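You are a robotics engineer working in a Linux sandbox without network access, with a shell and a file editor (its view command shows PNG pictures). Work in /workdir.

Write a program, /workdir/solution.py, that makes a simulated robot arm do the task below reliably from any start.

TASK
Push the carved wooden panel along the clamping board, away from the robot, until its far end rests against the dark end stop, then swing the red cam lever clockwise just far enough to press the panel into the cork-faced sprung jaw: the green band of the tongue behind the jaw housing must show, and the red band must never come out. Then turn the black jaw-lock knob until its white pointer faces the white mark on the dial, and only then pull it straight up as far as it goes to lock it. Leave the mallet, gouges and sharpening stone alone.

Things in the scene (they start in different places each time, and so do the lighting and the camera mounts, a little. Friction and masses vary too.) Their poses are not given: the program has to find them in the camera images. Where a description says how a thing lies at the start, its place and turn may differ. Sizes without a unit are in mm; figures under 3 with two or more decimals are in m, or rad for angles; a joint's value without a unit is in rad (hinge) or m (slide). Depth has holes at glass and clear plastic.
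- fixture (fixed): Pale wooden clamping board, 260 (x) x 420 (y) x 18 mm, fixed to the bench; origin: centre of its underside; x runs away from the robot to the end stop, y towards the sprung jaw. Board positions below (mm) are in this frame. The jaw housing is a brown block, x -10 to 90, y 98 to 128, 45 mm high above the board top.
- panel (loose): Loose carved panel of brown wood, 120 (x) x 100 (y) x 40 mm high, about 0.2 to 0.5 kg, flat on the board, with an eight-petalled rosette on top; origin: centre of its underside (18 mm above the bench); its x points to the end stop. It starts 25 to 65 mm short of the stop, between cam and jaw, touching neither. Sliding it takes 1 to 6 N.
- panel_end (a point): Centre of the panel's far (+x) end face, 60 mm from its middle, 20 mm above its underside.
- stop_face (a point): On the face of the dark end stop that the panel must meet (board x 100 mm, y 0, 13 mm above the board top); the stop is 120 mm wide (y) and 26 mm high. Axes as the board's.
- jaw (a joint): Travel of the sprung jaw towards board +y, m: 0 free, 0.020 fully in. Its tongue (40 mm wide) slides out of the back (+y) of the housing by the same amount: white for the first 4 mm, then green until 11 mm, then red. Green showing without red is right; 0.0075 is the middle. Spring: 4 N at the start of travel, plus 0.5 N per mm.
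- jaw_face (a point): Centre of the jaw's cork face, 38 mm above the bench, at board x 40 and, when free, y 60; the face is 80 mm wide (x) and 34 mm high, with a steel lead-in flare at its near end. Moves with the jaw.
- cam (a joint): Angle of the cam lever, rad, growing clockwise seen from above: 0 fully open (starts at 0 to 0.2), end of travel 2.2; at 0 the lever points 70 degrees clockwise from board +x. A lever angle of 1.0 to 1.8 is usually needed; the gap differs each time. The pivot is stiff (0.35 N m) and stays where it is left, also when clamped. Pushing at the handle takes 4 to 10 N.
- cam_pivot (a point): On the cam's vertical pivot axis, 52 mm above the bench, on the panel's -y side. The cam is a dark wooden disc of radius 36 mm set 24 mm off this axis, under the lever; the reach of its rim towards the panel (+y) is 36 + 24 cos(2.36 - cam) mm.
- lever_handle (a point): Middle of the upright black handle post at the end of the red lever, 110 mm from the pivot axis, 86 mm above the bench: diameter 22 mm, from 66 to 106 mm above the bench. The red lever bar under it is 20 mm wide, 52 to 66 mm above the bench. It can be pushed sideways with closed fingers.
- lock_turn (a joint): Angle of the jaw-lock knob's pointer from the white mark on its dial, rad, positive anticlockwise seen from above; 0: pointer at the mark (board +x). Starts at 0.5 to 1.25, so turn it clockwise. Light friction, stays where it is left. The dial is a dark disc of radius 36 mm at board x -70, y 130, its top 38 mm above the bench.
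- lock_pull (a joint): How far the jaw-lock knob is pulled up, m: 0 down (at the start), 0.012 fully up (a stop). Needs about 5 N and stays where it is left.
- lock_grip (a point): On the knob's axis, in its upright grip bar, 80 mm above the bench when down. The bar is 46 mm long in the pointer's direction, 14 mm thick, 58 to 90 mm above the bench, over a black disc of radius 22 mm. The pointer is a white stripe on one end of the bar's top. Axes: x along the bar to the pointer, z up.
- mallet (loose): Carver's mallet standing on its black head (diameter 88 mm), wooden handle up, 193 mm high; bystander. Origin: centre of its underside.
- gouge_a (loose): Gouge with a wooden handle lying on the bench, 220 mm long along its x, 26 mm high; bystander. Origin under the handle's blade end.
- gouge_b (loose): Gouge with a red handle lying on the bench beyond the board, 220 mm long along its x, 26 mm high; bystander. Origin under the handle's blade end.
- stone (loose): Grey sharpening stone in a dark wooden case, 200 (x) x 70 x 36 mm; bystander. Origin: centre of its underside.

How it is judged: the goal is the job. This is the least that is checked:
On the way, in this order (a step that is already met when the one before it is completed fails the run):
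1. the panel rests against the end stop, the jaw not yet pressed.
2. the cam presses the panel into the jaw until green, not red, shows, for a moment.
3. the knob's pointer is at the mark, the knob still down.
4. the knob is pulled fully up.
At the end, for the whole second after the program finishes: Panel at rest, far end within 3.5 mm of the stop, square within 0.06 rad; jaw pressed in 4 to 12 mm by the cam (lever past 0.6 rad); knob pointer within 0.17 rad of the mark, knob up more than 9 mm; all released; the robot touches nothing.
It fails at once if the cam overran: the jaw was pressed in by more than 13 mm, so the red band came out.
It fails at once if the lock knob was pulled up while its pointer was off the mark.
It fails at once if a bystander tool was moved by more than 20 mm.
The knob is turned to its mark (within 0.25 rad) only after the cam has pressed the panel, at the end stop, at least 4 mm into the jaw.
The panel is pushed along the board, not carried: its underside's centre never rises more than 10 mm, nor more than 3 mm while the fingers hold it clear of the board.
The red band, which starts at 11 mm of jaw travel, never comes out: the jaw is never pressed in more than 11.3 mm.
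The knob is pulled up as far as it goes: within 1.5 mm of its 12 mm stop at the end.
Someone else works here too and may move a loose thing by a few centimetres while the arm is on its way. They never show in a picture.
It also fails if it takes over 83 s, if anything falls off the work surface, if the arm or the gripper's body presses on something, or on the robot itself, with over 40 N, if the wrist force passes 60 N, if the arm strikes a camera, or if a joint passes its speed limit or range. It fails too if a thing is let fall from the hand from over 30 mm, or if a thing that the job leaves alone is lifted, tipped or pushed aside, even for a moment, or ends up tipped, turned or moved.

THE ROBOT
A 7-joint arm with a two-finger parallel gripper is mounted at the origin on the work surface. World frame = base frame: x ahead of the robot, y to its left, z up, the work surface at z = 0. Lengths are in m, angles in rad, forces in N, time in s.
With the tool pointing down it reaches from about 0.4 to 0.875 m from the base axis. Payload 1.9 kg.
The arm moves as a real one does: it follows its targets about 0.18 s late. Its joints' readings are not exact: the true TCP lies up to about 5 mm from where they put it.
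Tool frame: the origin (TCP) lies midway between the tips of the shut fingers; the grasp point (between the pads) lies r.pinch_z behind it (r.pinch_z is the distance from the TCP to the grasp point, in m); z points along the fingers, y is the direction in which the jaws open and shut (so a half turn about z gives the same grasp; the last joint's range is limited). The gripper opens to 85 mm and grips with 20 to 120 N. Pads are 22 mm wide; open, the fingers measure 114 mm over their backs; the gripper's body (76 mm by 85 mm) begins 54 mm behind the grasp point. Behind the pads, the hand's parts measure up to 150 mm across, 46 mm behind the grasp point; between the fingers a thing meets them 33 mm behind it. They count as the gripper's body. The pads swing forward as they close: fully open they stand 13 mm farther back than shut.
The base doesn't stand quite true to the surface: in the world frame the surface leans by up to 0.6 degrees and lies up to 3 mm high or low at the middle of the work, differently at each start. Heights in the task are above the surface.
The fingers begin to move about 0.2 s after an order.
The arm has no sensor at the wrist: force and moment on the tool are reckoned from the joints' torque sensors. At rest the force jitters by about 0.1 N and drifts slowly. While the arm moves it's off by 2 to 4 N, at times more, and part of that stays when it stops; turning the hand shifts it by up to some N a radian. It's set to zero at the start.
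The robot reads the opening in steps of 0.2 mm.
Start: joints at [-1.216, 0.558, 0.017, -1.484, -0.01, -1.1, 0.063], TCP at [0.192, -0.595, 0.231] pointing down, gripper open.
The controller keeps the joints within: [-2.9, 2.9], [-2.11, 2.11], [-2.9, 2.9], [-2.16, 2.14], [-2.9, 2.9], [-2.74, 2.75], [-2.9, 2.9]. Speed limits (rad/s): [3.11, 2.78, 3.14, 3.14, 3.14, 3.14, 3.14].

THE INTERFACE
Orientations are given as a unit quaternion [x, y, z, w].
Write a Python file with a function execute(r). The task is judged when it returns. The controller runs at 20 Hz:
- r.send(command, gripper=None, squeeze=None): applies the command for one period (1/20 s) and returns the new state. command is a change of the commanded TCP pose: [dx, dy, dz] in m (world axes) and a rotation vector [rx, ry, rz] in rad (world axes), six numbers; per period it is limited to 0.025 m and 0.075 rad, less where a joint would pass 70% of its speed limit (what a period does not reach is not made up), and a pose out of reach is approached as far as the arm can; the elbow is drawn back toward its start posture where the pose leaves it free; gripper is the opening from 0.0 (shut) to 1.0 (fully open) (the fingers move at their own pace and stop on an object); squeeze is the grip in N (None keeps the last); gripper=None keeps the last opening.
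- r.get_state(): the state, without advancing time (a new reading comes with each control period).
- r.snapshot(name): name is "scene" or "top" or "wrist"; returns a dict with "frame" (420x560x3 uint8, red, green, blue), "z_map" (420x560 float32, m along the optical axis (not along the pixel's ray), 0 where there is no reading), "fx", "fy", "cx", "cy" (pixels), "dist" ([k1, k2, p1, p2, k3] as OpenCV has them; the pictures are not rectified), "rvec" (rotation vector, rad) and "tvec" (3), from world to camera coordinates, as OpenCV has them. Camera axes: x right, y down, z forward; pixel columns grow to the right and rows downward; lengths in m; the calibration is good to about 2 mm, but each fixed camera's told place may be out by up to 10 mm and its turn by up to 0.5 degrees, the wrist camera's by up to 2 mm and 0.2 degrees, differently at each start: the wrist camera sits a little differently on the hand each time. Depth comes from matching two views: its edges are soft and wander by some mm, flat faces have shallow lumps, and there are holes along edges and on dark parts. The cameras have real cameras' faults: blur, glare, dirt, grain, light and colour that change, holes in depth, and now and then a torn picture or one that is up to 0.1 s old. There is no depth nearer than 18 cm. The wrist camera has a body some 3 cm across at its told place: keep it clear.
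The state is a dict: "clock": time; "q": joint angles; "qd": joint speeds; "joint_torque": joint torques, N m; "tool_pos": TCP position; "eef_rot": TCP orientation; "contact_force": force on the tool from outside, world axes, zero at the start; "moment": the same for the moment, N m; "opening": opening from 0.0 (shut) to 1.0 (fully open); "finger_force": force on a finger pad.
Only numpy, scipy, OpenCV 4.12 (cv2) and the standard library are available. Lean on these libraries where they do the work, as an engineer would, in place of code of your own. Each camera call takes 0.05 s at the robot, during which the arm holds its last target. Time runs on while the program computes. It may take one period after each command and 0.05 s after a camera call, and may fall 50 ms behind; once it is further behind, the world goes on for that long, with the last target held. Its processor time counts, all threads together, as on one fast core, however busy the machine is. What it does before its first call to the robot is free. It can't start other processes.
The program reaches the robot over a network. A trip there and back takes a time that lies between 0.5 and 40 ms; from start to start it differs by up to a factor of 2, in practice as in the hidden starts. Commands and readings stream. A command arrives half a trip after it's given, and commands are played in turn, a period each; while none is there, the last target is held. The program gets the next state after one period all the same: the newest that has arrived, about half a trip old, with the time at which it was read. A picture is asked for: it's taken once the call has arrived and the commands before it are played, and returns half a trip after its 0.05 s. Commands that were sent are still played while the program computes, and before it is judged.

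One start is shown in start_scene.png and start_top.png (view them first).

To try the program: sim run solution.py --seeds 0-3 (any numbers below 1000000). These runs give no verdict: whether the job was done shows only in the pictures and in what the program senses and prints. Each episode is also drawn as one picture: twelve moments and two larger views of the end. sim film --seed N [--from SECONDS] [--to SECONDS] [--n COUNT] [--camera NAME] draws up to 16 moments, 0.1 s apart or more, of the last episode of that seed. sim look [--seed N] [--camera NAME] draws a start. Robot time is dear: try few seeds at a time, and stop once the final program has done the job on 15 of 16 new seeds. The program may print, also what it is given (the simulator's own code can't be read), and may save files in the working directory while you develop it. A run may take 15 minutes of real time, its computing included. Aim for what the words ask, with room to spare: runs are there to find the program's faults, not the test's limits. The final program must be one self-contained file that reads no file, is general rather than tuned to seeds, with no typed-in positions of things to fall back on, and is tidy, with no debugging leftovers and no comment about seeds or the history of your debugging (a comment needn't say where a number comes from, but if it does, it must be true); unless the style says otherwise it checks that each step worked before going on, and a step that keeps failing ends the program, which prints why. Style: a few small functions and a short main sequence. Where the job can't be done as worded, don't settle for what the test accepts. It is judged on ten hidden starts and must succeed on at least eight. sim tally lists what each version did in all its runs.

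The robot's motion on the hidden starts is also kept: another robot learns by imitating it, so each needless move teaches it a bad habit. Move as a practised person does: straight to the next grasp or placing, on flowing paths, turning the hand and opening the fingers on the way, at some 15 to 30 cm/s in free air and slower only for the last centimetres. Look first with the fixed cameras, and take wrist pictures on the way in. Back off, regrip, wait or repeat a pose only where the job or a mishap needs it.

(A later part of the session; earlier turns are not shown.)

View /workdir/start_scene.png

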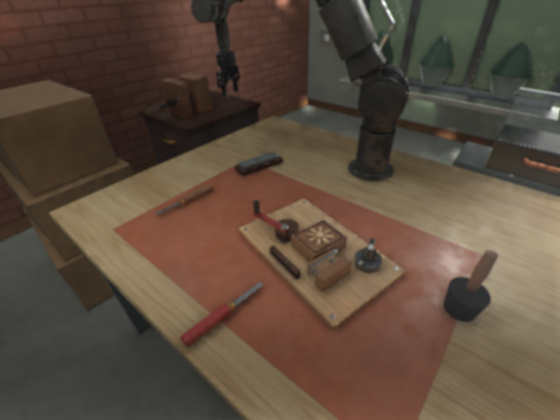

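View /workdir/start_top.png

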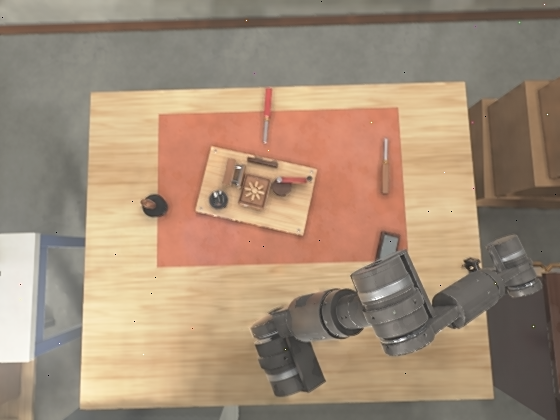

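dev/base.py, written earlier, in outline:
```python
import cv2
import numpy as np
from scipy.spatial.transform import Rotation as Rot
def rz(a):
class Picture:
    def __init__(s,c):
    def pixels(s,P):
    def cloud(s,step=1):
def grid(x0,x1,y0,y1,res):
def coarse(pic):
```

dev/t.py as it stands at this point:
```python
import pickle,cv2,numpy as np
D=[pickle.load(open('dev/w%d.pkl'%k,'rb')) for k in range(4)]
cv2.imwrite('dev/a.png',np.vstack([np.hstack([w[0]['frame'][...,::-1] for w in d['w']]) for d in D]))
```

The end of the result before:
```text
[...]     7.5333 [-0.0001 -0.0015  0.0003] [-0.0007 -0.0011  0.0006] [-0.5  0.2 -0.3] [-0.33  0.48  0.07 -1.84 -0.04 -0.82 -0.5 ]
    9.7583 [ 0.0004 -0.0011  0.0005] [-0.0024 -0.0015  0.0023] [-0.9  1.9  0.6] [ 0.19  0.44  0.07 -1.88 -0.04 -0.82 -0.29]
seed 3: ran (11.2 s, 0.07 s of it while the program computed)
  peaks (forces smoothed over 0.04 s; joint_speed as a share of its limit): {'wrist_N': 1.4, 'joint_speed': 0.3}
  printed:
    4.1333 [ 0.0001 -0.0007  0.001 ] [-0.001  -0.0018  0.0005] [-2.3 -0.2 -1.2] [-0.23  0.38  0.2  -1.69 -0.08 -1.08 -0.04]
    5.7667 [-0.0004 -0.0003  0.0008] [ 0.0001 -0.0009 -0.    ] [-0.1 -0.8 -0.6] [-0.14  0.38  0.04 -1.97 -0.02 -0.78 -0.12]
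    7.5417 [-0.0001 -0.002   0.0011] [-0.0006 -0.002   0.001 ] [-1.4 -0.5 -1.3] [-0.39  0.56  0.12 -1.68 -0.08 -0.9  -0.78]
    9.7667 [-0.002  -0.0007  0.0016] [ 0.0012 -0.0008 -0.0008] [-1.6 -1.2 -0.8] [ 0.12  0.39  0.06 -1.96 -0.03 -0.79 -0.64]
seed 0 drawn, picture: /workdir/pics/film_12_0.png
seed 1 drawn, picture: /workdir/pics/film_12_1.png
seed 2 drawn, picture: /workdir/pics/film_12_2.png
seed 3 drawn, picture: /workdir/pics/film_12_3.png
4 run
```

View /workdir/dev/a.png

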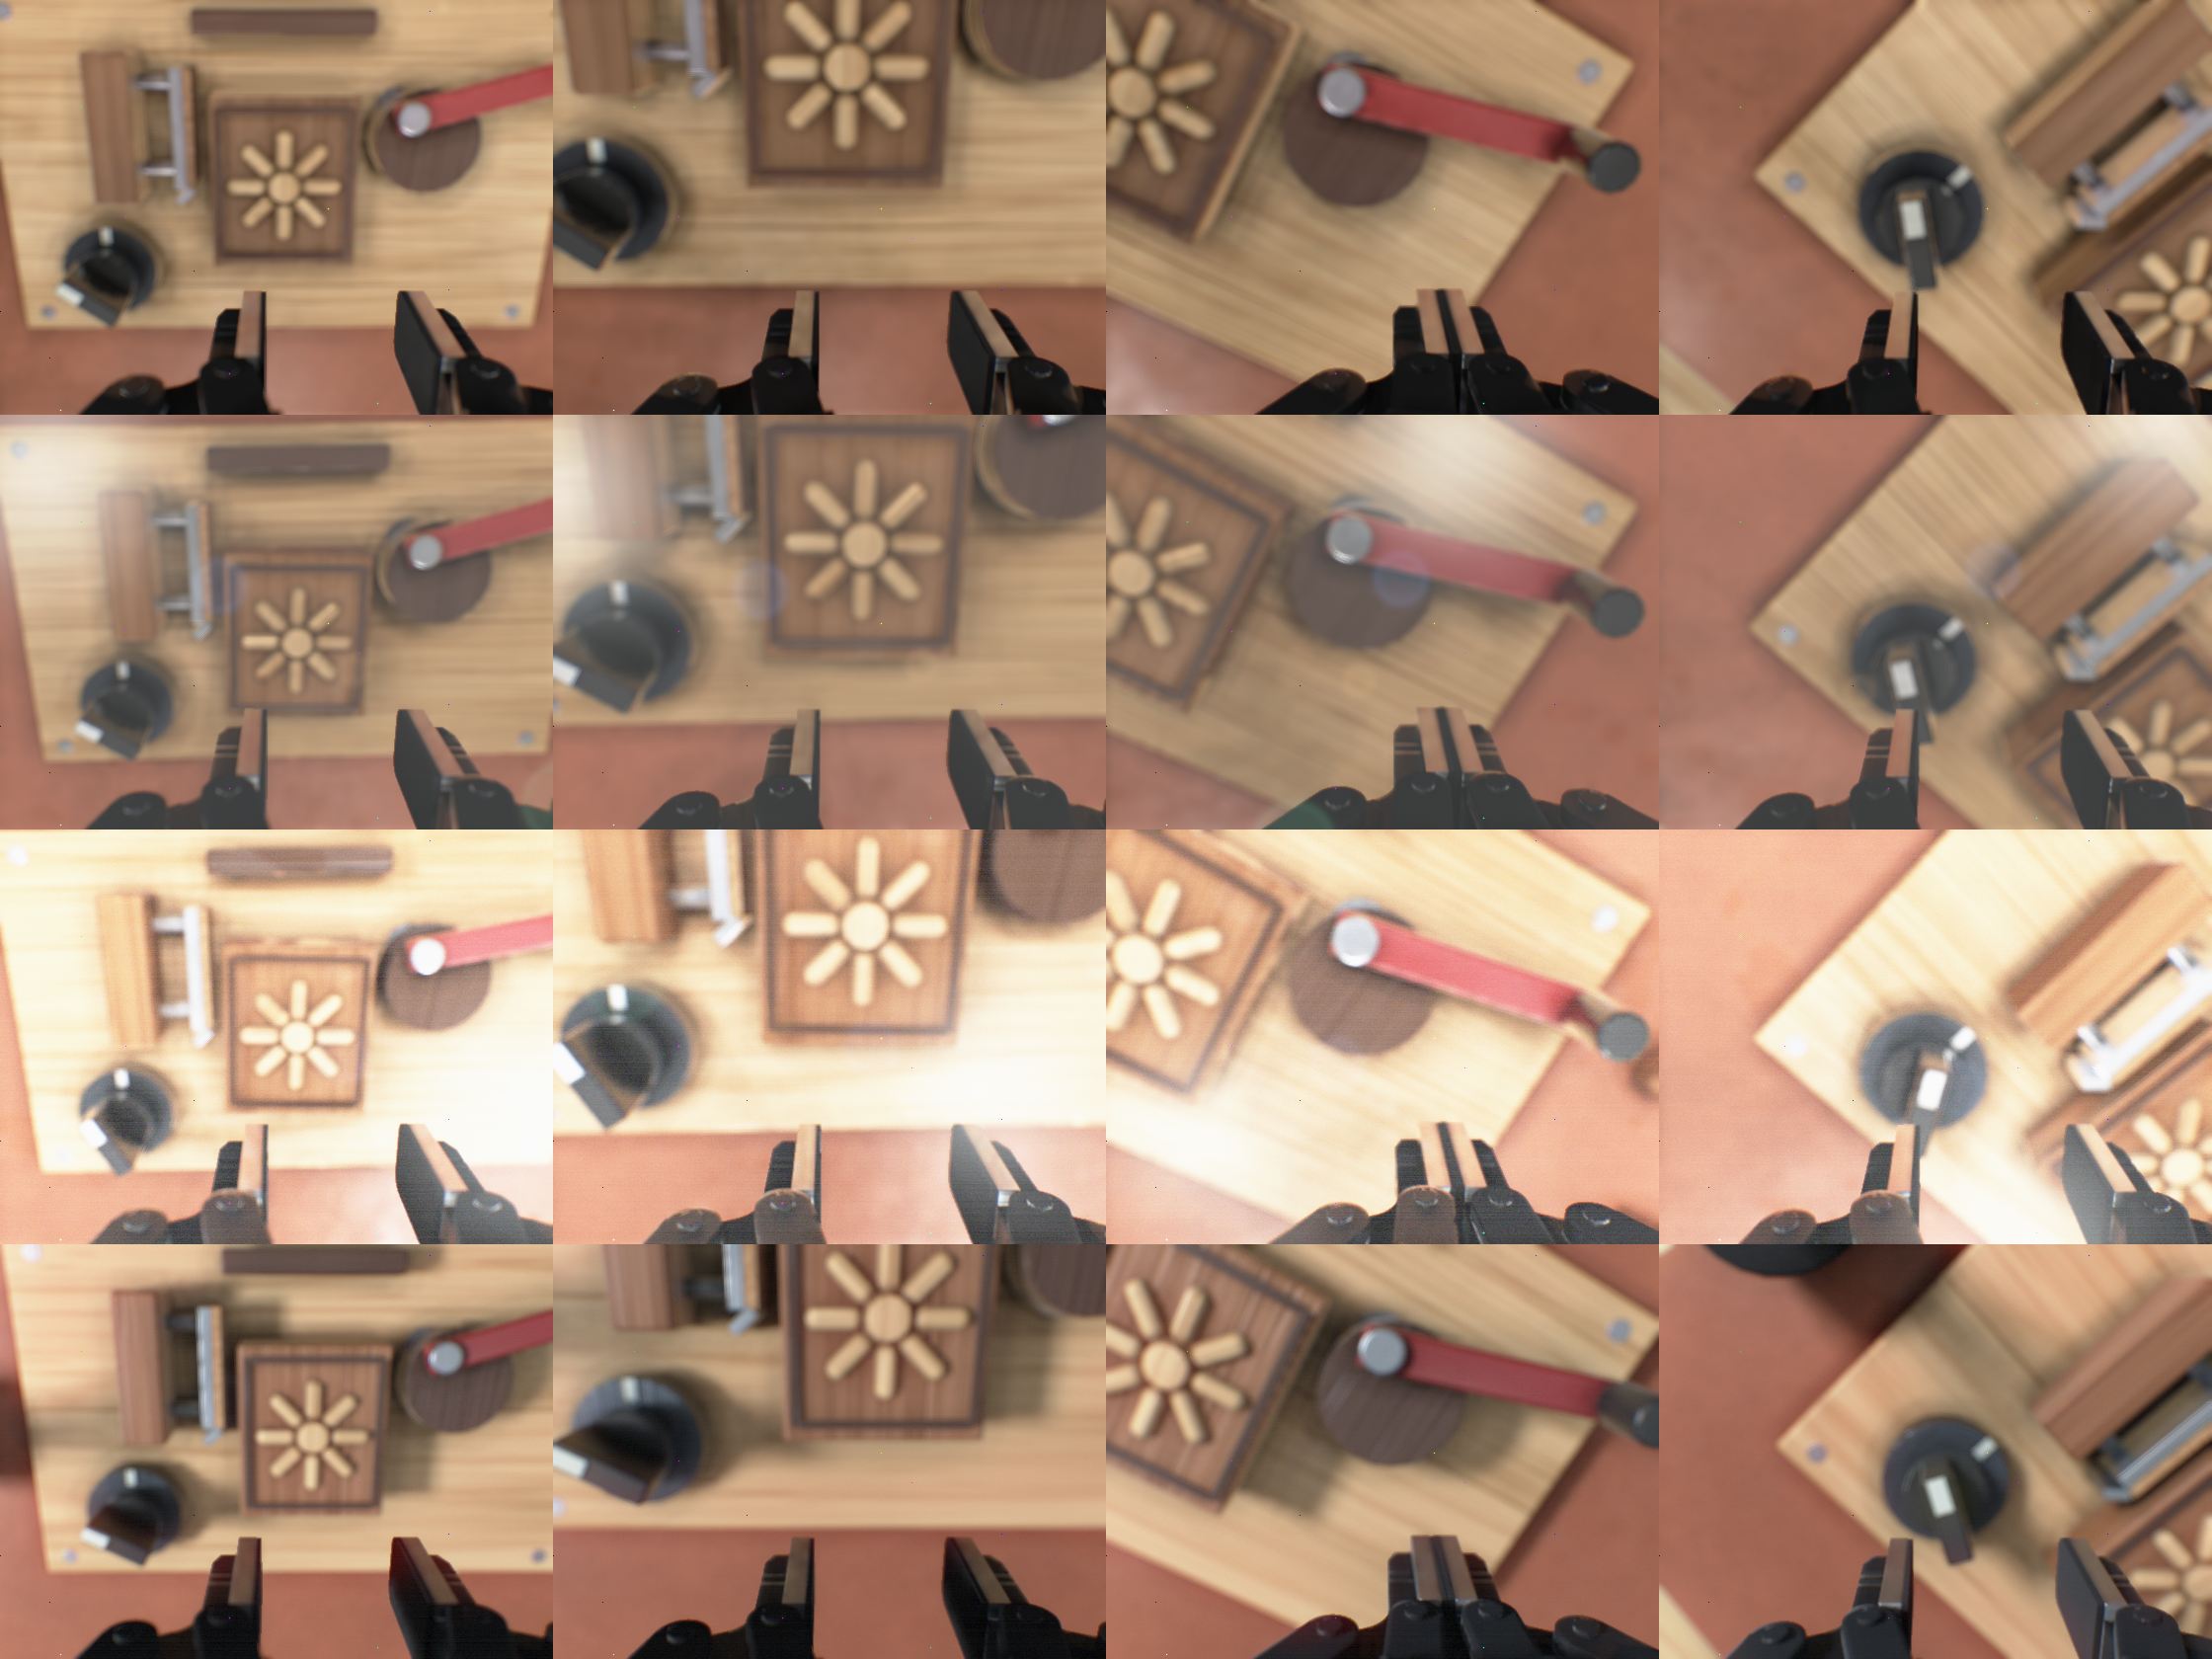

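```bash
cd /workdir; cat > dev/t.py <<'E'
import sys,pickle,time; sys.path.insert(0,'dev')
from base import *
rows=[]
for k in range(4):
    d=pickle.load(open('dev/w%d.pkl'%k,'rb')); x,y,a=d['coarse']
    for vi in range(4):
      for j in range(2):
        pic=Picture(d['w'][vi][j]); P=(pic.cloud(2)-[x,y,0])@rz(a)
        m=(abs(P[:,0])<.12)&(abs(P[:,1])<.2)&(abs(P[:,2]-.018)<.01)
        for it in range(4):
            A=np.c_[P[:,:2],np.ones(len(P))]; c=np.linalg.lstsq(A[m],P[m,2],rcond=None)[0]; e=P[:,2]-A@c
            m=(abs(P[:,0])<.12)&(abs(P[:,1])<.2)&(abs(e)<.003)
        print(k,vi,(c*1000).round(1),(e[m].std()*1000).round(2),m.sum())
    pic=Picture(d['w'][0][0])
    G=grid(-.15,.15,-.22,.22,.0005)[::-1,::-1]
    W=np.dstack([G,np.full(G.shape[:2],.06)])@rz(a).T+[x,y,0]
    uv=pic.pixels(W); im=cv2.remap(pic.rgb,uv,None,cv2.INTER_LINEAR)[...,::-1]
    dd=cv2.remap(pic.depth,uv,None,cv2.INTER_NEAREST); zc=(W@pic.R.T+pic.t)[...,2]; h=pic.eye[2]+(.06-pic.eye[2])*dd/zc
    hc=cv2.applyColorMap(np.clip((h)/.1*255,0,255).astype('u1'),cv2.COLORMAP_TURBO); hc[dd==0]=0
    rows.append(np.hstack([im,hc]))
cv2.imwrite('dev/a.png',np.vstack(rows[:3]))
d=pickle.load(open('dev/w0.pkl','rb'))
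for p,s in d['log'][:80:5]: print(round(s['clock'],3),((p-s['tool_pos'])*1000).round(1),s['contact_force'].round(1),round(s['opening'],2))
E
python3 dev/t.py
```

View /workdir/dev/a.png

View /workdir/pics/film_12_3.png

```text
0 0 [18.6  6.6 15.8] 0.85 22756
0 0 [18.7  6.7 15.8] 0.86 22768
0 1 [20.1  5.9 16.7] 0.75 19434
0 1 [20.4  5.9 16.7] 0.76 19476
0 2 [17.7  4.4 16.6] 0.73 20463
0 2 [18.1  4.5 16.5] 0.74 20480
0 3 [17.1  6.9 15.9] 0.78 14590
0 3 [16.9  6.8 15.9] 0.77 14542
1 0 [ 8.3 10.8 18.5] 0.86 24025
1 0 [ 8.2 10.8 18.5] 0.86 24060
1 1 [10.1 10.2 18.9] 0.77 15591
1 1 [ 9.4 10.7 18.9] 0.77 15525
1 2 [ 9.7  8.8 18.5] 0.75 20733
1 2 [ 9.7  8.8 18.5] 0.75 20670
1 3 [ 7.9 12.  18.1] 0.78 15965
1 3 [ 7.9 12.1 18.1] 0.77 15951
2 0 [ 5.8 13.5 21.1] 0.85 23623
2 0 [ 5.6 13.7 21.1] 0.85 23625
2 1 [ 7.2 13.2 21.8] 0.76 17527
2 1 [ 6.9 13.1 21.8] 0.76 17489
2 2 [ 5.1 10.5 22. ] 0.74 20433
2 2 [ 5.1 10.5 22. ] 0.74 20445
2 3 [ 2.  13.5 20.5] 0.77 16447
2 3 [ 2.3 13.1 20.6] 0.76 16437
3 0 [-0.6  7.1 20.8] 0.86 23718
3 0 [-0.8  7.1 20.8] 0.86 23726
3 1 [ 0.8  6.8 21. ] 0.76 20070
3 1 [ 0.7  6.7 21. ] 0.78 20122
3 2 [ 0.1  5.4 20.9] 0.74 18879
3 2 [ 0.1  5.3 20.9] 0.74 18862
3 3 [-1.7  6.7 20.1] 0.78 17525
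3 3 [-2.   6.6 20.1] 0.78 17442
0.183 [0. 0. 0.] [-0.1 -0.1  0. ] 1.0
0.433 [2.  2.8 0.2] [-0.2  0.1  0.1] 0.88
0.683 [ 9.  11.9  0.4] [-0.1 -2.2 -1.8] 0.46
0.933 [15.  21.1  0.2] [-0.3 -1.2 -2.1] 0.45
1.183 [21.5 31.7  0.8] [-1.9 -1.8 -1.3] 0.45
1.433 [28.  41.3  1.1] [-0.7 -1.3 -1. ] 0.45
1.683 [32.7 48.3  1.2] [-1.  -1.  -1.3] 0.45
1.933 [35.  51.4  1.2] [-1.5 -1.  -1.8] 0.45
2.183 [34.2 50.5  1. ] [-0.5 -0.3 -1.7] 0.45
2.433 [31.1 45.1  1.9] [-0.6 -0.5 -1.2] 0.45
2.683 [29.5 35.2  0.7] [-1.4 -1.  -1.7] 0.45
2.933 [22.4 24.6  0.4] [-1.2 -0.3 -1.6] 0.45
3.183 [11.9 14.5 -0.3] [-1.8 -0.1 -1.5] 0.45
3.433 [ 3.1  2.5 -0.3] [-1.9 -0.6 -1.1] 0.45
3.683 [ 0.1  2.2 -1.2] [-2.7 -1.4 -2.4] 0.45
3.933 [-0.1  1.1 -1.1] [-1.9 -0.3 -1.9] 0.45
```

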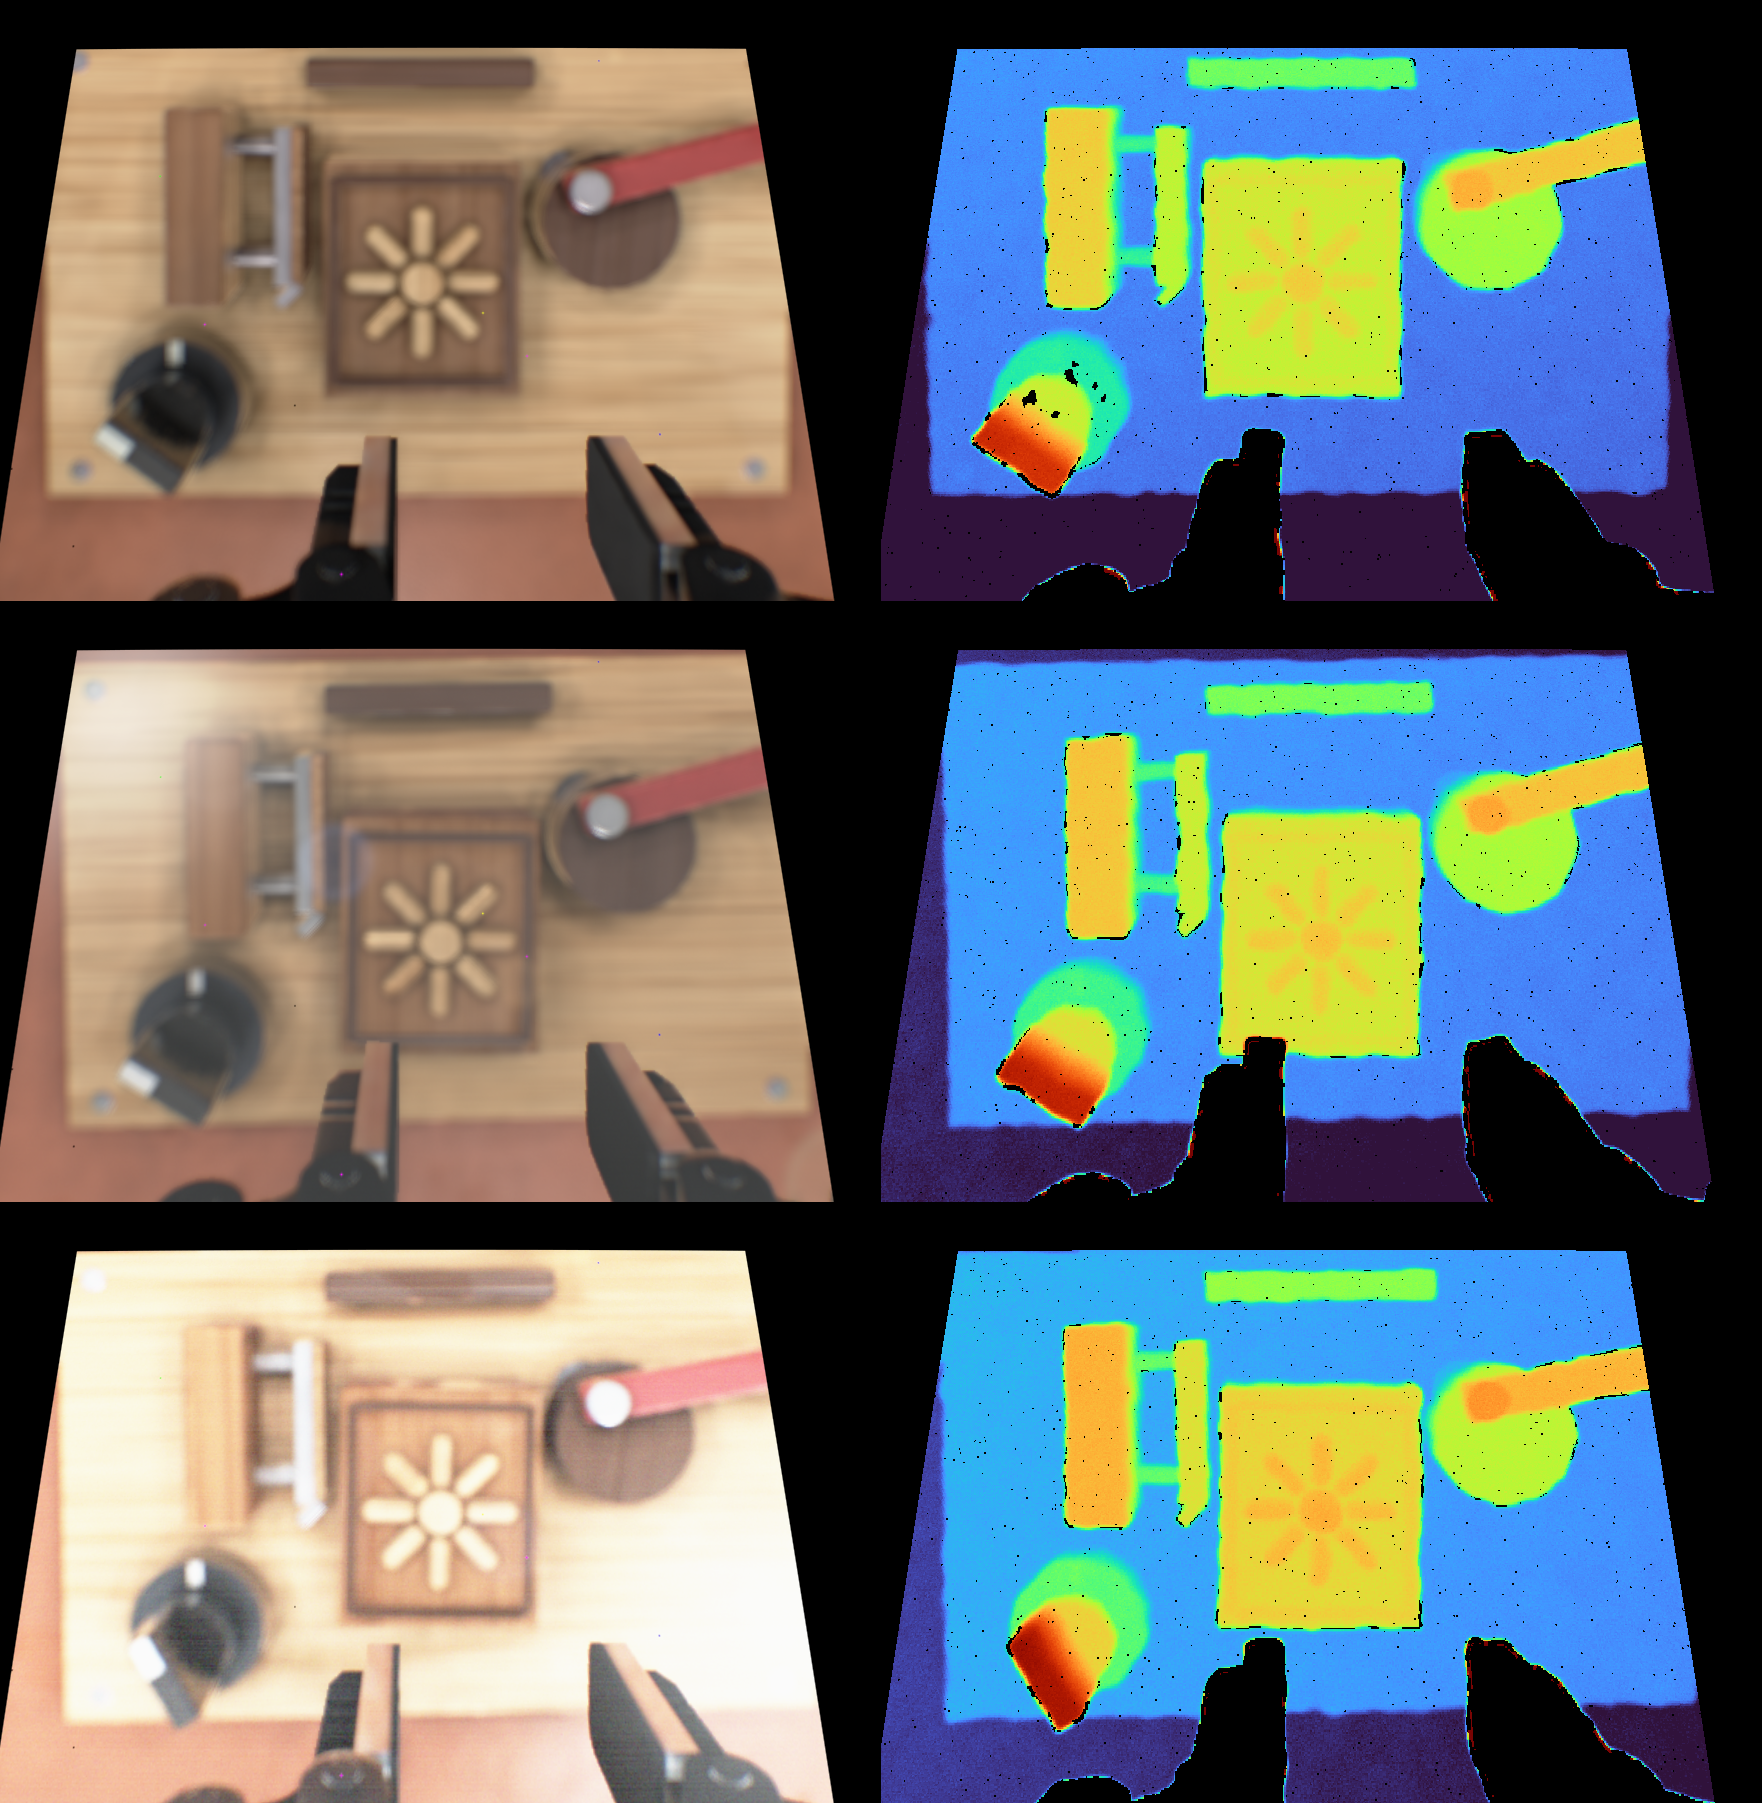

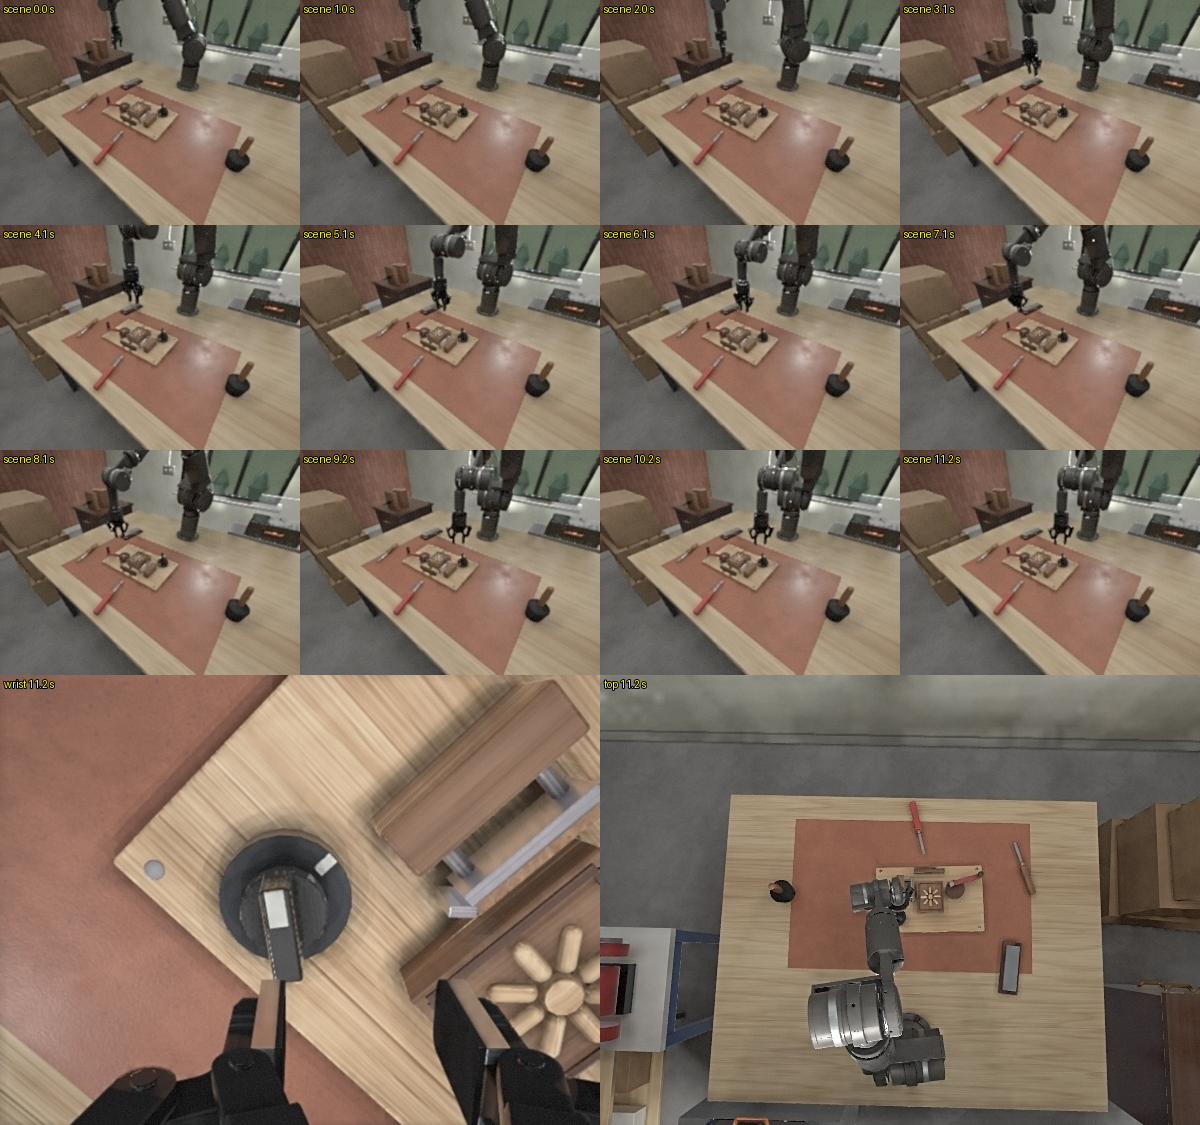

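```bash
cd /workdir; cat > dev/fit.py <<'E'
from base import *
from scipy.optimize import least_squares
from scipy.special import expit
def box(x0,x1,y0,y1):
    return lambda x,y: np.maximum(abs(x-(x0+x1)/2)-(x1-x0)/2,abs(y-(y0+y1)/2)-(y1-y0)/2)
def disc(cx,cy,r): return lambda x,y: np.hypot(x-cx,y-cy)-r
def local(xy,pose):
    c,s=np.cos(pose[2]),np.sin(pose[2]); x,y=xy[...,0]-pose[0],xy[...,1]-pose[1]
    return c*x+s*y,c*y-s*x
FIX=[(box(-.13,.13,-.21,.21),.018,.009),(box(-.01,.09,.098,.128),.063,.05),(box(.1,.116,-.06,.06),.044,.031),(disc(-.07,.13,.036),.038,.028)]
PANEL=[(box(-.06,.06,-.05,.05),.058,.048)]
e=np.radians(70)+2.36+np.pi/2
CAM=[(disc(.024*np.cos(e),.024*np.sin(e),.036),.05,.036),(box(-.012,.11,-.01,.01),.066,.058)]
KNOB=[(box(-.023,.023,-.007,.007),.09,.075)]
def fit(P,eye,faces,pose,widths=(.005,.002,.0008)):
    pose=np.array(pose,float)
    for w in widths:
        parts=[]
        for sdf,top,cut in faces:
            Q=P[P[:,2]<top+.006]; ray=(Q-eye)[:,:2]/(Q-eye)[:,2:]
            xy=eye[:2]+ray*(np.array([top,cut])-eye[2])[:,None,None]
            near=np.flatnonzero(abs(sdf(*local(xy,pose)).min(0))<3*w+.001)
            near=near[::max(1,int(w/.001))]
            parts.append((sdf,xy[:,near],Q[near,2]>cut))
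        f=lambda p:np.concatenate([expit(-sdf(*local(xy,p)).min(0)/w)-hit for sdf,xy,hit in parts])
        s=least_squares(f,pose,x_scale=[1,1,10],xtol=1e-3,ftol=1e-4,max_nfev=12); pose=s.x
    return pose,np.mean(abs(s.fun)>.5),len(s.fun)
def level(W,o,R):
    P=(W-o)@R; on=(abs(P[:,0])<.12)&(abs(P[:,1])<.2); P=P[on][::3]; A=np.c_[P[:,:2],np.ones(len(P))]; c=np.array([0,0,.018])
    for tol in(.009,.004,.002):
        m=abs(P[:,2]-A@c)<tol; c=np.linalg.lstsq(A[m],P[m,2],rcond=None)[0]
    R2=R@Rot.from_rotvec([c[1],-c[0],0]).as_matrix()
    return o+R[:,2]*c[2]-R2[:,2]*.018,R2
def board(pic,o,R):
    W=pic.cloud(2); o,R=level(W,o,R)
    p,bad,n=fit((W-o)@R,(pic.eye-o)@R,FIX,[0,0,0])
    o=o+R@[p[0],p[1],0]; R=R@rz(p[2])
    return o,R,(W-o)@R,(pic.eye-o)@R,bad,n
E
cat > dev/t.py <<'E'
import sys,pickle,time; sys.path.insert(0,'dev')
from fit import *
np.set_printoptions(suppress=True,linewidth=200)
for k in range(4):
    d=pickle.load(open('dev/w%d.pkl'%k,'rb')); x,y,a=d['coarse']; o,R=np.array([x,y,0]),rz(a); print(d['coarse'])
    pp=[-.005,0,0]; pc=[.04,-.085,-1.32]; pk=[-.07,.13,.87]
    for vi in range(4):
        pic=Picture(d['w'][vi][0]); t=time.time()
        o,R,P,eye,bad,n=board(pic,o,R); t=time.time()-t
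        s=f'{k} {vi} {(o*1000).round(1)} {Rot.from_matrix(R).as_euler("xyz").round(4)} {bad:.2f} {n} t{t:.2f}'
        for nm,F,g in(('panel',PANEL,pp),('cam',CAM,pc),('knob',KNOB,pk)):
            try:
                p,bad,n=fit(P,eye,F,g); s+=f' | {nm} {(p*[1000,1000,1]).round(2)} {bad:.2f} {n}'
                if vi==0: g[:]=p
            except Exception as ex: s+=' | -'
        print(s)
        if vi in(0,2):
            x,y=local(P[:,:2],pc)
            hh=lambda m:np.round(np.median(P[m,2])*1000,1) if m.any() else None
            print('   heights disc',hh(CAM[0][0](x,y)<-.005),'bar',hh(box(.02,.08,-.005,.005)(x,y)<0),'cap',hh(np.hypot(x,y)<.007),'hous',hh(FIX[1][0](*P[:,:2].T)<-.004),'stop',hh(FIX[2][0](*P[:,:2].T)<-.004),'panel',hh(PANEL[0][0](*local(P[:,:2],pp))<-.004),'knob',hh(KNOB[0][0](*local(P[:,:2],pk))<-.003))
E
python3 dev/t.py
```

```text
(np.float64(0.53), np.float64(-0.07999999999999985), np.float64(0.04000000000000059))
0 0 [536.9 -69.8  -2. ] [ 0.0065 -0.0186  0.0396] 0.09 4011 t0.10 | panel [ 3.33 -0.08 -0.  ] 0.09 1500 | cam [ 49.75 -83.03  -1.3 ] 0.10 1677 | knob [-70.74 130.22   0.95] 0.06 478
   heights disc 52.7 bar 66.2 cap 70.0 hous 63.3 stop 44.0 panel 59.1 knob 90.6
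0 1 [537.1 -71.1  -1.2] [ 0.0057 -0.0198  0.0396] 0.08 3119 t0.07 | panel [ 3.29 -0.65  0.  ] 0.06 2018 | cam [ 51.87 -87.2   -1.49] 0.05 682 | knob [-70.02 130.58   0.95] 0.06 627
0 2 [537.9 -70.   -1.3] [ 0.0042 -0.0177  0.0344] 0.06 1649 t0.06 | panel [ 2.89 -1.37  0.01] 0.05 1379 | cam [ 49.74 -83.66  -1.3 ] 0.08 3575 | knob [-70.74 130.22   0.95] nan 0
   heights disc 52.6 bar 66.2 cap 70.0 hous None stop None panel 59.2 knob None
0 3 [535.5 -69.8  -2. ] [ 0.0069 -0.0167  0.0417] 0.08 4580 t0.08 | panel [17.3  14.33  0.3 ] 0.41 986 | cam [ 49.75 -83.03  -1.3 ] nan 0 | knob [-70.23 129.94   0.96] 0.05 880
(np.float64(0.514), np.float64(-0.04799999999999982), np.float64(-0.23999999999999966))
1 0 [508.  -48.3   0.4] [ 0.0108 -0.0085 -0.2269] 0.11 5553 t0.09 | panel [-12.4    2.35  -0.02] 0.10 1389 | cam [ 50.18 -79.65  -1.31] 0.11 1612 | knob [-69.18 130.5    1.01] 0.09 496
   heights disc 52.4 bar 65.6 cap 69.9 hous 62.8 stop 43.8 panel 58.8 knob 89.8
1 1 [508.5 -49.4   0.8] [ 0.0101 -0.0101 -0.2251] 0.11 3338 t0.07 | panel [-12.66   2.41  -0.02] 0.09 2267 | cam [ 49.41 -80.87  -1.36] 0.05 970 | knob [-70.11 130.77   1.01] 0.10 879
1 2 [511.2 -48.1   0.4] [ 0.0087 -0.0097 -0.2409] 0.10 1761 t0.06 | panel [-14.19  -0.56  -0.01] 0.06 1817 | cam [ 49.35 -82.    -1.29] 0.10 3454 | knob [-69.18 130.5    1.01] nan 0
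   heights disc 52.4 bar 65.9 cap 69.7 hous None stop None panel 58.8 knob None
1 3 [507.3 -47.6  -0. ] [ 0.0121 -0.0081 -0.2221] 0.12 4635 t0.08 | panel [-6.43 11.92  0.25] 0.36 1193 | cam [ 50.18 -79.65  -1.31] nan 0 | knob [-69.92 129.74   0.99] 0.06 726
(np.float64(0.546), np.float64(-0.05999999999999983), np.float64(-0.2799999999999997))
2 0 [546.7 -62.2   3.1] [ 0.0134 -0.006  -0.2663] 0.09 4501 t0.08 | panel [-3.67  3.13 -0.02] 0.07 1573 | cam [ 49.72 -79.14  -1.39] 0.09 1605 | knob [-69.68 130.59   0.53] 0.11 496
   heights disc 52.6 bar 66.0 cap 69.8 hous 63.2 stop 43.9 panel 59.1 knob 90.2
2 1 [546.8 -63.4   3.8] [ 0.0129 -0.007  -0.2634] 0.09 3296 t0.06 | panel [-3.65  2.93 -0.03] 0.07 2179 | cam [ 50.57 -81.56  -1.52] 0.06 806 | knob [-70.7  130.04   0.52] 0.06 978
2 2 [547.7 -63.3   4. ] [ 0.0102 -0.0051 -0.2696] 0.07 1767 t0.06 | panel [-3.58  1.74 -0.03] 0.07 1691 | cam [ 49.88 -79.91  -1.39] 0.08 3601 | knob [-69.68 130.59   0.53] nan 0
   heights disc 52.5 bar 66.1 cap 70.0 hous None stop None panel 59.1 knob None
2 3 [545.3 -62.3   2.4] [ 0.0137 -0.0021 -0.2638] 0.08 4655 t0.08 | panel [ 8.73 16.23  0.23] 0.39 962 | cam [ 49.72 -79.14  -1.39] nan 0 | knob [-70.96 130.08   0.5 ] 0.04 744
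(np.float64(0.546), np.float64(0.1960000000000004), np.float64(0.24000000000000077))
3 0 [558.  187.9   2.7] [0.0071 0.0008 0.2367] 0.15 3958 t0.07 | panel [-3.14  0.66  0.01] 0.13 1583 | cam [ 50.06 -81.95  -1.29] 0.10 1570 | knob [-70.47 129.73   1.1 ] 0.08 470
   heights disc 52.3 bar 65.6 cap 70.0 hous 62.7 stop 43.9 panel 58.7 knob 90.0
3 1 [558.7 187.5   2.8] [0.007  0.0003 0.2392] 0.09 3433 t0.07 | panel [-3.24 -0.13 -0.  ] 0.09 2046 | cam [ 51.25 -85.7   -1.49] 0.03 524 | knob [-69.99 130.24   1.12] 0.09 899
3 2 [559.6 189.7   2.9] [0.0051 0.0002 0.2229] 0.10 1702 t0.06 | panel [-4.94 -3.16  0.02] 0.09 1703 | cam [ 49.29 -84.65  -1.27] 0.09 3585 | knob [-70.47 129.73   1.1 ] nan 0
   heights disc 52.3 bar 65.8 cap 69.8 hous None stop None panel 58.6 knob None
3 3 [556.1 187.9   1.9] [0.0074 0.0021 0.2405] 0.11 4356 t0.07 | panel [5.25 9.77 0.45] 0.39 620 | cam [ 50.06 -81.95  -1.29] nan 0 | knob [-70.43 130.3    1.08] 0.08 953
numpy/_core/fromnumeric.py:3860: RuntimeWarning: Mean of empty slice.
  return _methods._mean(a, axis=axis, dtype=dtype,
numpy/_core/_methods.py:144: RuntimeWarning: invalid value encountered in scalar divide
  ret = ret.dtype.type(ret / rcount)
```

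```bash
cd /workdir; cat > solution.py <<'E'
"""Push the panel to the end stop, clamp it with the cam, then turn and pull the lock knob.

The top camera finds the board roughly. Everything else is measured by fitting the parts'
known outlines to the wrist camera's depth. Unless named otherwise, positions are in the
board's frame, in m, and angles are anticlockwise from the board's x.
"""
import cv2
import numpy as np
from scipy.interpolate import BSpline
from scipy.optimize import least_squares
from scipy.spatial.transform import Rotation
from scipy.special import expit

DT = 0.05
FREE_SPEED, ACCELERATION = 0.27, 0.7
HALF_OPEN = 0.45
PAD_HALF_WIDTH, PAD_THICKNESS = 0.011, 0.007

BOARD_TOP, STOP_X, JAW_Y = 0.018, 0.100, 0.060
PANEL_HALF_X, PANEL_HALF_Y = 0.060, 0.050
CAM_RADIUS, CAM_THROW, CAM_PEAK = 0.036, 0.024, 2.36
LEVER_OPEN, LEVER_LENGTH, POST_RADIUS = np.radians(-70), 0.110, 0.011
JAW_GOAL = 0.0075
KNOB_XY, KNOB_TOP, KNOB_STROKE = np.array([-0.070, 0.130]), 0.090, 0.012


class StepFailed(Exception):
    """A step did not work; the message says why."""


def require(condition, reason):
    if not condition:
        raise StepFailed(reason)


# ---------------------------------------------------------------- geometry

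def turn(angle):
    return Rotation.from_rotvec([0, 0, angle])


def heading(angle):
    return np.array([np.cos(angle), np.sin(angle)])


def seen_from(pose, xy):
    """Coordinates x, y of points in the frame of a planar pose (x, y, angle)."""
    (c, s), x, y = heading(pose[2]), xy[..., 0] - pose[0], xy[..., 1] - pose[1]
    return c * x + s * y, c * y - s * x


def box(x0, x1, y0, y1):
    return lambda x, y: np.maximum(np.maximum(x0 - x, x - x1), np.maximum(y0 - y, y - y1))


def disc(centre, radius):
    return lambda x, y: np.hypot(x - centre[0], y - centre[1]) - radius


class Frame:
    """A pose in the world."""

    def __init__(self, origin, rotation):
        self.origin, self.rotation = np.asarray(origin, float), rotation

    def to_world(self, points):
        return np.asarray(points) @ self.rotation.as_matrix().T + self.origin

    def from_world(self, points):
        return (points - self.origin) @ self.rotation.as_matrix()

    def moved(self, shift, rotation):
        return Frame(self.to_world(shift), self.rotation * rotation)


# A part is a list of faces: (signed distance to the outline, height of the top, a height part
# way down its side). Lever and cam are in the frame of the pivot, with x along the lever.
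CAM_CENTRE = CAM_THROW * heading(np.pi / 2 + CAM_PEAK - LEVER_OPEN)
BOARD = (box(-0.13, 0.13, -0.21, 0.21), BOARD_TOP, 0.009)
HOUSING = (box(-0.01, 0.09, 0.098, 0.128), 0.063, 0.050)
STOP = (box(STOP_X, STOP_X + 0.016, -0.06, 0.06), 0.044, 0.031)
DIAL = (disc(KNOB_XY, 0.036), 0.038, 0.028)
FIXTURE = [BOARD, HOUSING, STOP, DIAL]
PANEL = [(box(-PANEL_HALF_X, PANEL_HALF_X, -PANEL_HALF_Y, PANEL_HALF_Y), 0.058, 0.048)]
CAM = [(disc(CAM_CENTRE, CAM_RADIUS), 0.052, 0.036),
       (box(-0.012, LEVER_LENGTH, -0.01, 0.01), 0.066, 0.059)]
KNOB = [(box(-0.023, 0.023, -0.007, 0.007), KNOB_TOP, 0.075)]


# ---------------------------------------------------------------- seeing

class Picture:
    """One camera picture with its calibration."""

    def __init__(self, shot):
        self.rgb, self.depth = shot["frame"], shot["z_map"]
        self.matrix = np.array([[shot["fx"], 0, shot["cx"]], [0, shot["fy"], shot["cy"]], [0, 0, 1]])
        self.dist = np.array(shot["dist"], float)
        to_world = Rotation.from_rotvec(np.ravel(shot["rvec"])).inv()
        self.camera = Frame(-to_world.apply(np.ravel(shot["tvec"])), to_world)

    def sample(self, image, points):
        """Values of an image at a grid of world points."""
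        local = self.camera.from_world(points)
        ray = local[..., :2] / local[..., 2:]
        ray *= 1 + self.dist[0] * (ray ** 2).sum(-1, keepdims=True)
        pixels = ray * self.matrix.diagonal()[:2] + self.matrix[:2, 2]
        return cv2.remap(image, pixels.astype("f4"), None, cv2.INTER_NEAREST)

    def cloud(self):
        """World points of every second pixel that has a depth."""
        rows, cols = 2 * np.array(np.nonzero(self.depth[::2, ::2] > 0))
        require(len(rows) > 5000, "the picture has too little depth")
        rays = cv2.undistortPoints(np.c_[cols, rows].astype("f4")[:, None], self.matrix, self.dist)[:, 0]
        return self.camera.to_world(np.c_[rays, np.ones(len(rays))] * self.depth[rows, cols, None])


def grid(x0, x1, y0, y1, step, z):
    x, y = np.meshgrid(np.arange(x0, x1, step), np.arange(y0, y1, step), indexing="ij")
    return np.dstack([x, y, np.full_like(x, z)])


def find_board(picture):
    """Rough board frame: match a template of its heights and shades to the top view."""
    level = 0.035
    bench, patch = grid(0.2, 1.0, -0.6, 0.6, 0.005, level), grid(-0.2, 0.2, -0.26, 0.26, 0.005, level)
    shade = picture.sample(cv2.blur(picture.rgb[..., 1].astype("f4"), (2, 2)), bench)
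    depth, eye_z = picture.sample(picture.depth, bench), picture.camera.origin[2]
    height = eye_z + (level - eye_z) * depth / picture.camera.from_world(bench)[..., 2]
    height = cv2.medianBlur(np.where(height < 0.13, height.clip(-0.01, 0.07), 0).astype("f4"), 3)
    matches = []
    for yaw in np.arange(-0.7, 0.71, 0.04):
        x, y = seen_from((0, 0, yaw), patch)
        heights, shades = np.zeros(x.shape, "f4"), np.full(x.shape, 0.55, "f4")
        for (outline, top, _), tone in zip(FIXTURE + PANEL, (1.0, 0.55, 0.35, 0.2, 0.6)):
            inside = outline(x, y) < 0
            heights[inside], shades[inside] = top, tone
        score = (cv2.matchTemplate(height, heights, cv2.TM_CCOEFF_NORMED)
                 + cv2.matchTemplate(shade, shades, cv2.TM_CCOEFF_NORMED)) / 2
        matches.append((score.max(), yaw, np.unravel_index(score.argmax(), score.shape)))
    score, yaw, corner = max(matches)
    require(score > 0.4, "the top camera does not show the board")
    return Frame(bench[corner] - patch[0, 0], turn(yaw))


class View:
    """A wrist picture's depth as points in the board's frame."""

    def __init__(self, picture, board):
        self.picture, self.world = picture, picture.cloud()
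        self.place(board)

    def place(self, board):
        self.board = board
        self.points, self.eye = board.from_world(self.world), board.from_world(self.picture.camera.origin)

    def align(self):
        """Refine the board's frame: level it on the board's top, then fit the fixed parts."""
        points = self.points[::3]
        points = points[BOARD[0](points[:, 0], points[:, 1]) < -0.01]
        terms, plane = np.c_[points[:, :2], np.ones(len(points))], [0, 0, BOARD_TOP]
        for tolerance in (0.009, 0.004, 0.002):
            flat = abs(points[:, 2] - terms @ plane) < tolerance
            require(flat.sum() > 300, "the wrist camera does not show the board")
            plane = np.linalg.lstsq(terms[flat], points[flat, 2], rcond=None)[0]
        self.place(self.board.moved([0, 0, plane[2] - BOARD_TOP], Rotation.from_rotvec([plane[1], -plane[0], 0])))
        x, y, yaw = self.fit("board", FIXTURE, (0, 0, 0), (0.008, 0.004, 0.002, 0.0008))
        self.place(self.board.moved([x, y, 0], turn(yaw)))
        return self

    def fit(self, name, faces, pose, blurs=(0.004, 0.002, 0.0008)):
        """Planar pose at which a part's outlines match the steps in the depth, coarse to fine."""
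        sights = []
        for outline, top, side in faces:
            points = self.points[self.points[:, 2] < top + 0.006]
            rays = points - self.eye
            crossings = self.eye[:2] + rays[:, :2] / rays[:, 2:] * (np.array([top, side]) - self.eye[2])[:, None, None]
            near = abs(outline(*seen_from(pose, crossings[0]))) < 6 * blurs[0]
            sights.append((outline, crossings[:, near], points[near, 2] > side))
        for blur in blurs:
            edges = []
            for outline, crossings, hit in sights:
                near = np.flatnonzero(abs(outline(*seen_from(pose, crossings)).min(0)) < 3 * blur + 0.001)
                near = near[::max(1, int(blur / 0.001))]
                edges.append((outline, crossings[:, near], hit[near]))
            require(sum(hit.sum() for _, _, hit in edges) > 30, f"the {name} is not in view")
            result = least_squares(
                lambda p: np.concatenate([expit(-outline(*seen_from(p, crossings)).min(0) / blur) - hit
                                          for outline, crossings, hit in edges]),
                pose, x_scale=[1, 1, 10], xtol=1e-3, ftol=1e-4, max_nfev=12)
            pose = result.x
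        misfit = np.mean(abs(result.fun) > 0.5)
        print('   fit', name, (pose*[1000,1000,1]).round(3), round(misfit,2))  #DBG
        require(misfit < 0.25, f"the {name} does not match its outline")
        return pose

    def middle(self, name, region, top):
        """Middle of the points in a region that lie at a given height."""
        x, y, z = self.points.T
        found = (region(x, y) < 0) & (abs(z - top) < 0.0025)
        require(found.sum() > 30, f"the {name} is not in view")
        return np.median(self.points[found, :2], axis=0)

    def panel(self):
        centre = self.middle("panel", box(-0.15, STOP_X, -0.08, JAW_Y), PANEL[0][1])
        return self.fit("panel", PANEL, (*centre, 0))

    def cam(self):
        """The pivot's x, y and the lever's direction."""
        centre = self.middle("cam", box(-0.05, 0.13, -0.21, -0.065), CAM[0][1])
        bar = self.middle("lever", lambda x, y: y + 0.12, CAM[1][1]) - centre
        pivot = centre - turn(LEVER_OPEN).apply([*CAM_CENTRE, 0])[:2]
        bar = bar + centre - pivot
        return self.fit("cam", CAM, (*pivot, np.arctan2(bar[1], bar[0])))

    def knob(self):
        return self.fit("knob", KNOB, (*KNOB_XY, 0.87))


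def look(r, camera, measure):
    """Apply measure to a fresh picture; a spoilt picture is taken again."""
    for retries_left in (2, 1, 0):
        try:
            return measure(Picture(r.snapshot(camera)))
        except StepFailed as e:
            print('   retry', e)  #DBG
            if not retries_left:
                raise


# ---------------------------------------------------------------- moving

class Arm:
    """Streams tool targets given in the board's frame, with the hand square to the board."""

    def __init__(self, r, board):
        self.r, self.board, self.state = r, board, r.get_state()
        self.target = Frame(self.state["tool_pos"], Rotation.from_quat(self.state["eef_rot"]))
        self.zero = np.zeros(3)

    @property
    def position(self):
        return self.board.from_world(np.array(self.state["tool_pos"]))

    @property
    def aim(self):
        return self.board.from_world(self.target.origin)

    @property
    def force(self):
        return self.board.rotation.inv().apply(self.state["contact_force"] - self.zero)

    def tare(self):
        self.zero = np.array(self.state["contact_force"])

    def facing(self, yaw):
        return self.board.rotation * turn(yaw) * Rotation.from_rotvec([np.pi, 0, 0])

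    def step(self, point, rotation=None, opening=None, squeeze=None):
        goal = Frame(self.board.to_world(point), self.target.rotation if rotation is None else rotation)
        change = np.r_[goal.origin - self.target.origin, (goal.rotation * self.target.rotation.inv()).as_rotvec()]
        self.state, self.target = self.r.send(change, opening, squeeze), goal

    def hold(self, seconds, opening=None, squeeze=None):
        for _ in range(round(seconds / DT)):
            self.step(self.aim, None, opening, squeeze)

    def path(self, points, yaw=None, speed=FREE_SPEED, first=0.0, last=0.0):
        """Poses, one a period, along a curve that rounds the corners at the given points."""
        corners = np.vstack([self.aim, points])
        degree = min(2, len(corners) - 1)
        knots = np.r_[[0] * degree, np.linspace(0, 1, len(corners) - degree + 1), [1] * degree]
        curve = BSpline(knots, corners, degree)(np.linspace(0, 1, 200))
        along = np.r_[0, np.linalg.norm(np.diff(curve, axis=0), axis=1).cumsum()]
        start = self.target.rotation
        twist = np.zeros(3) if yaw is None else (self.facing(yaw) * start.inv()).as_rotvec()
        ...


def execute(r):
    pass
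E
```

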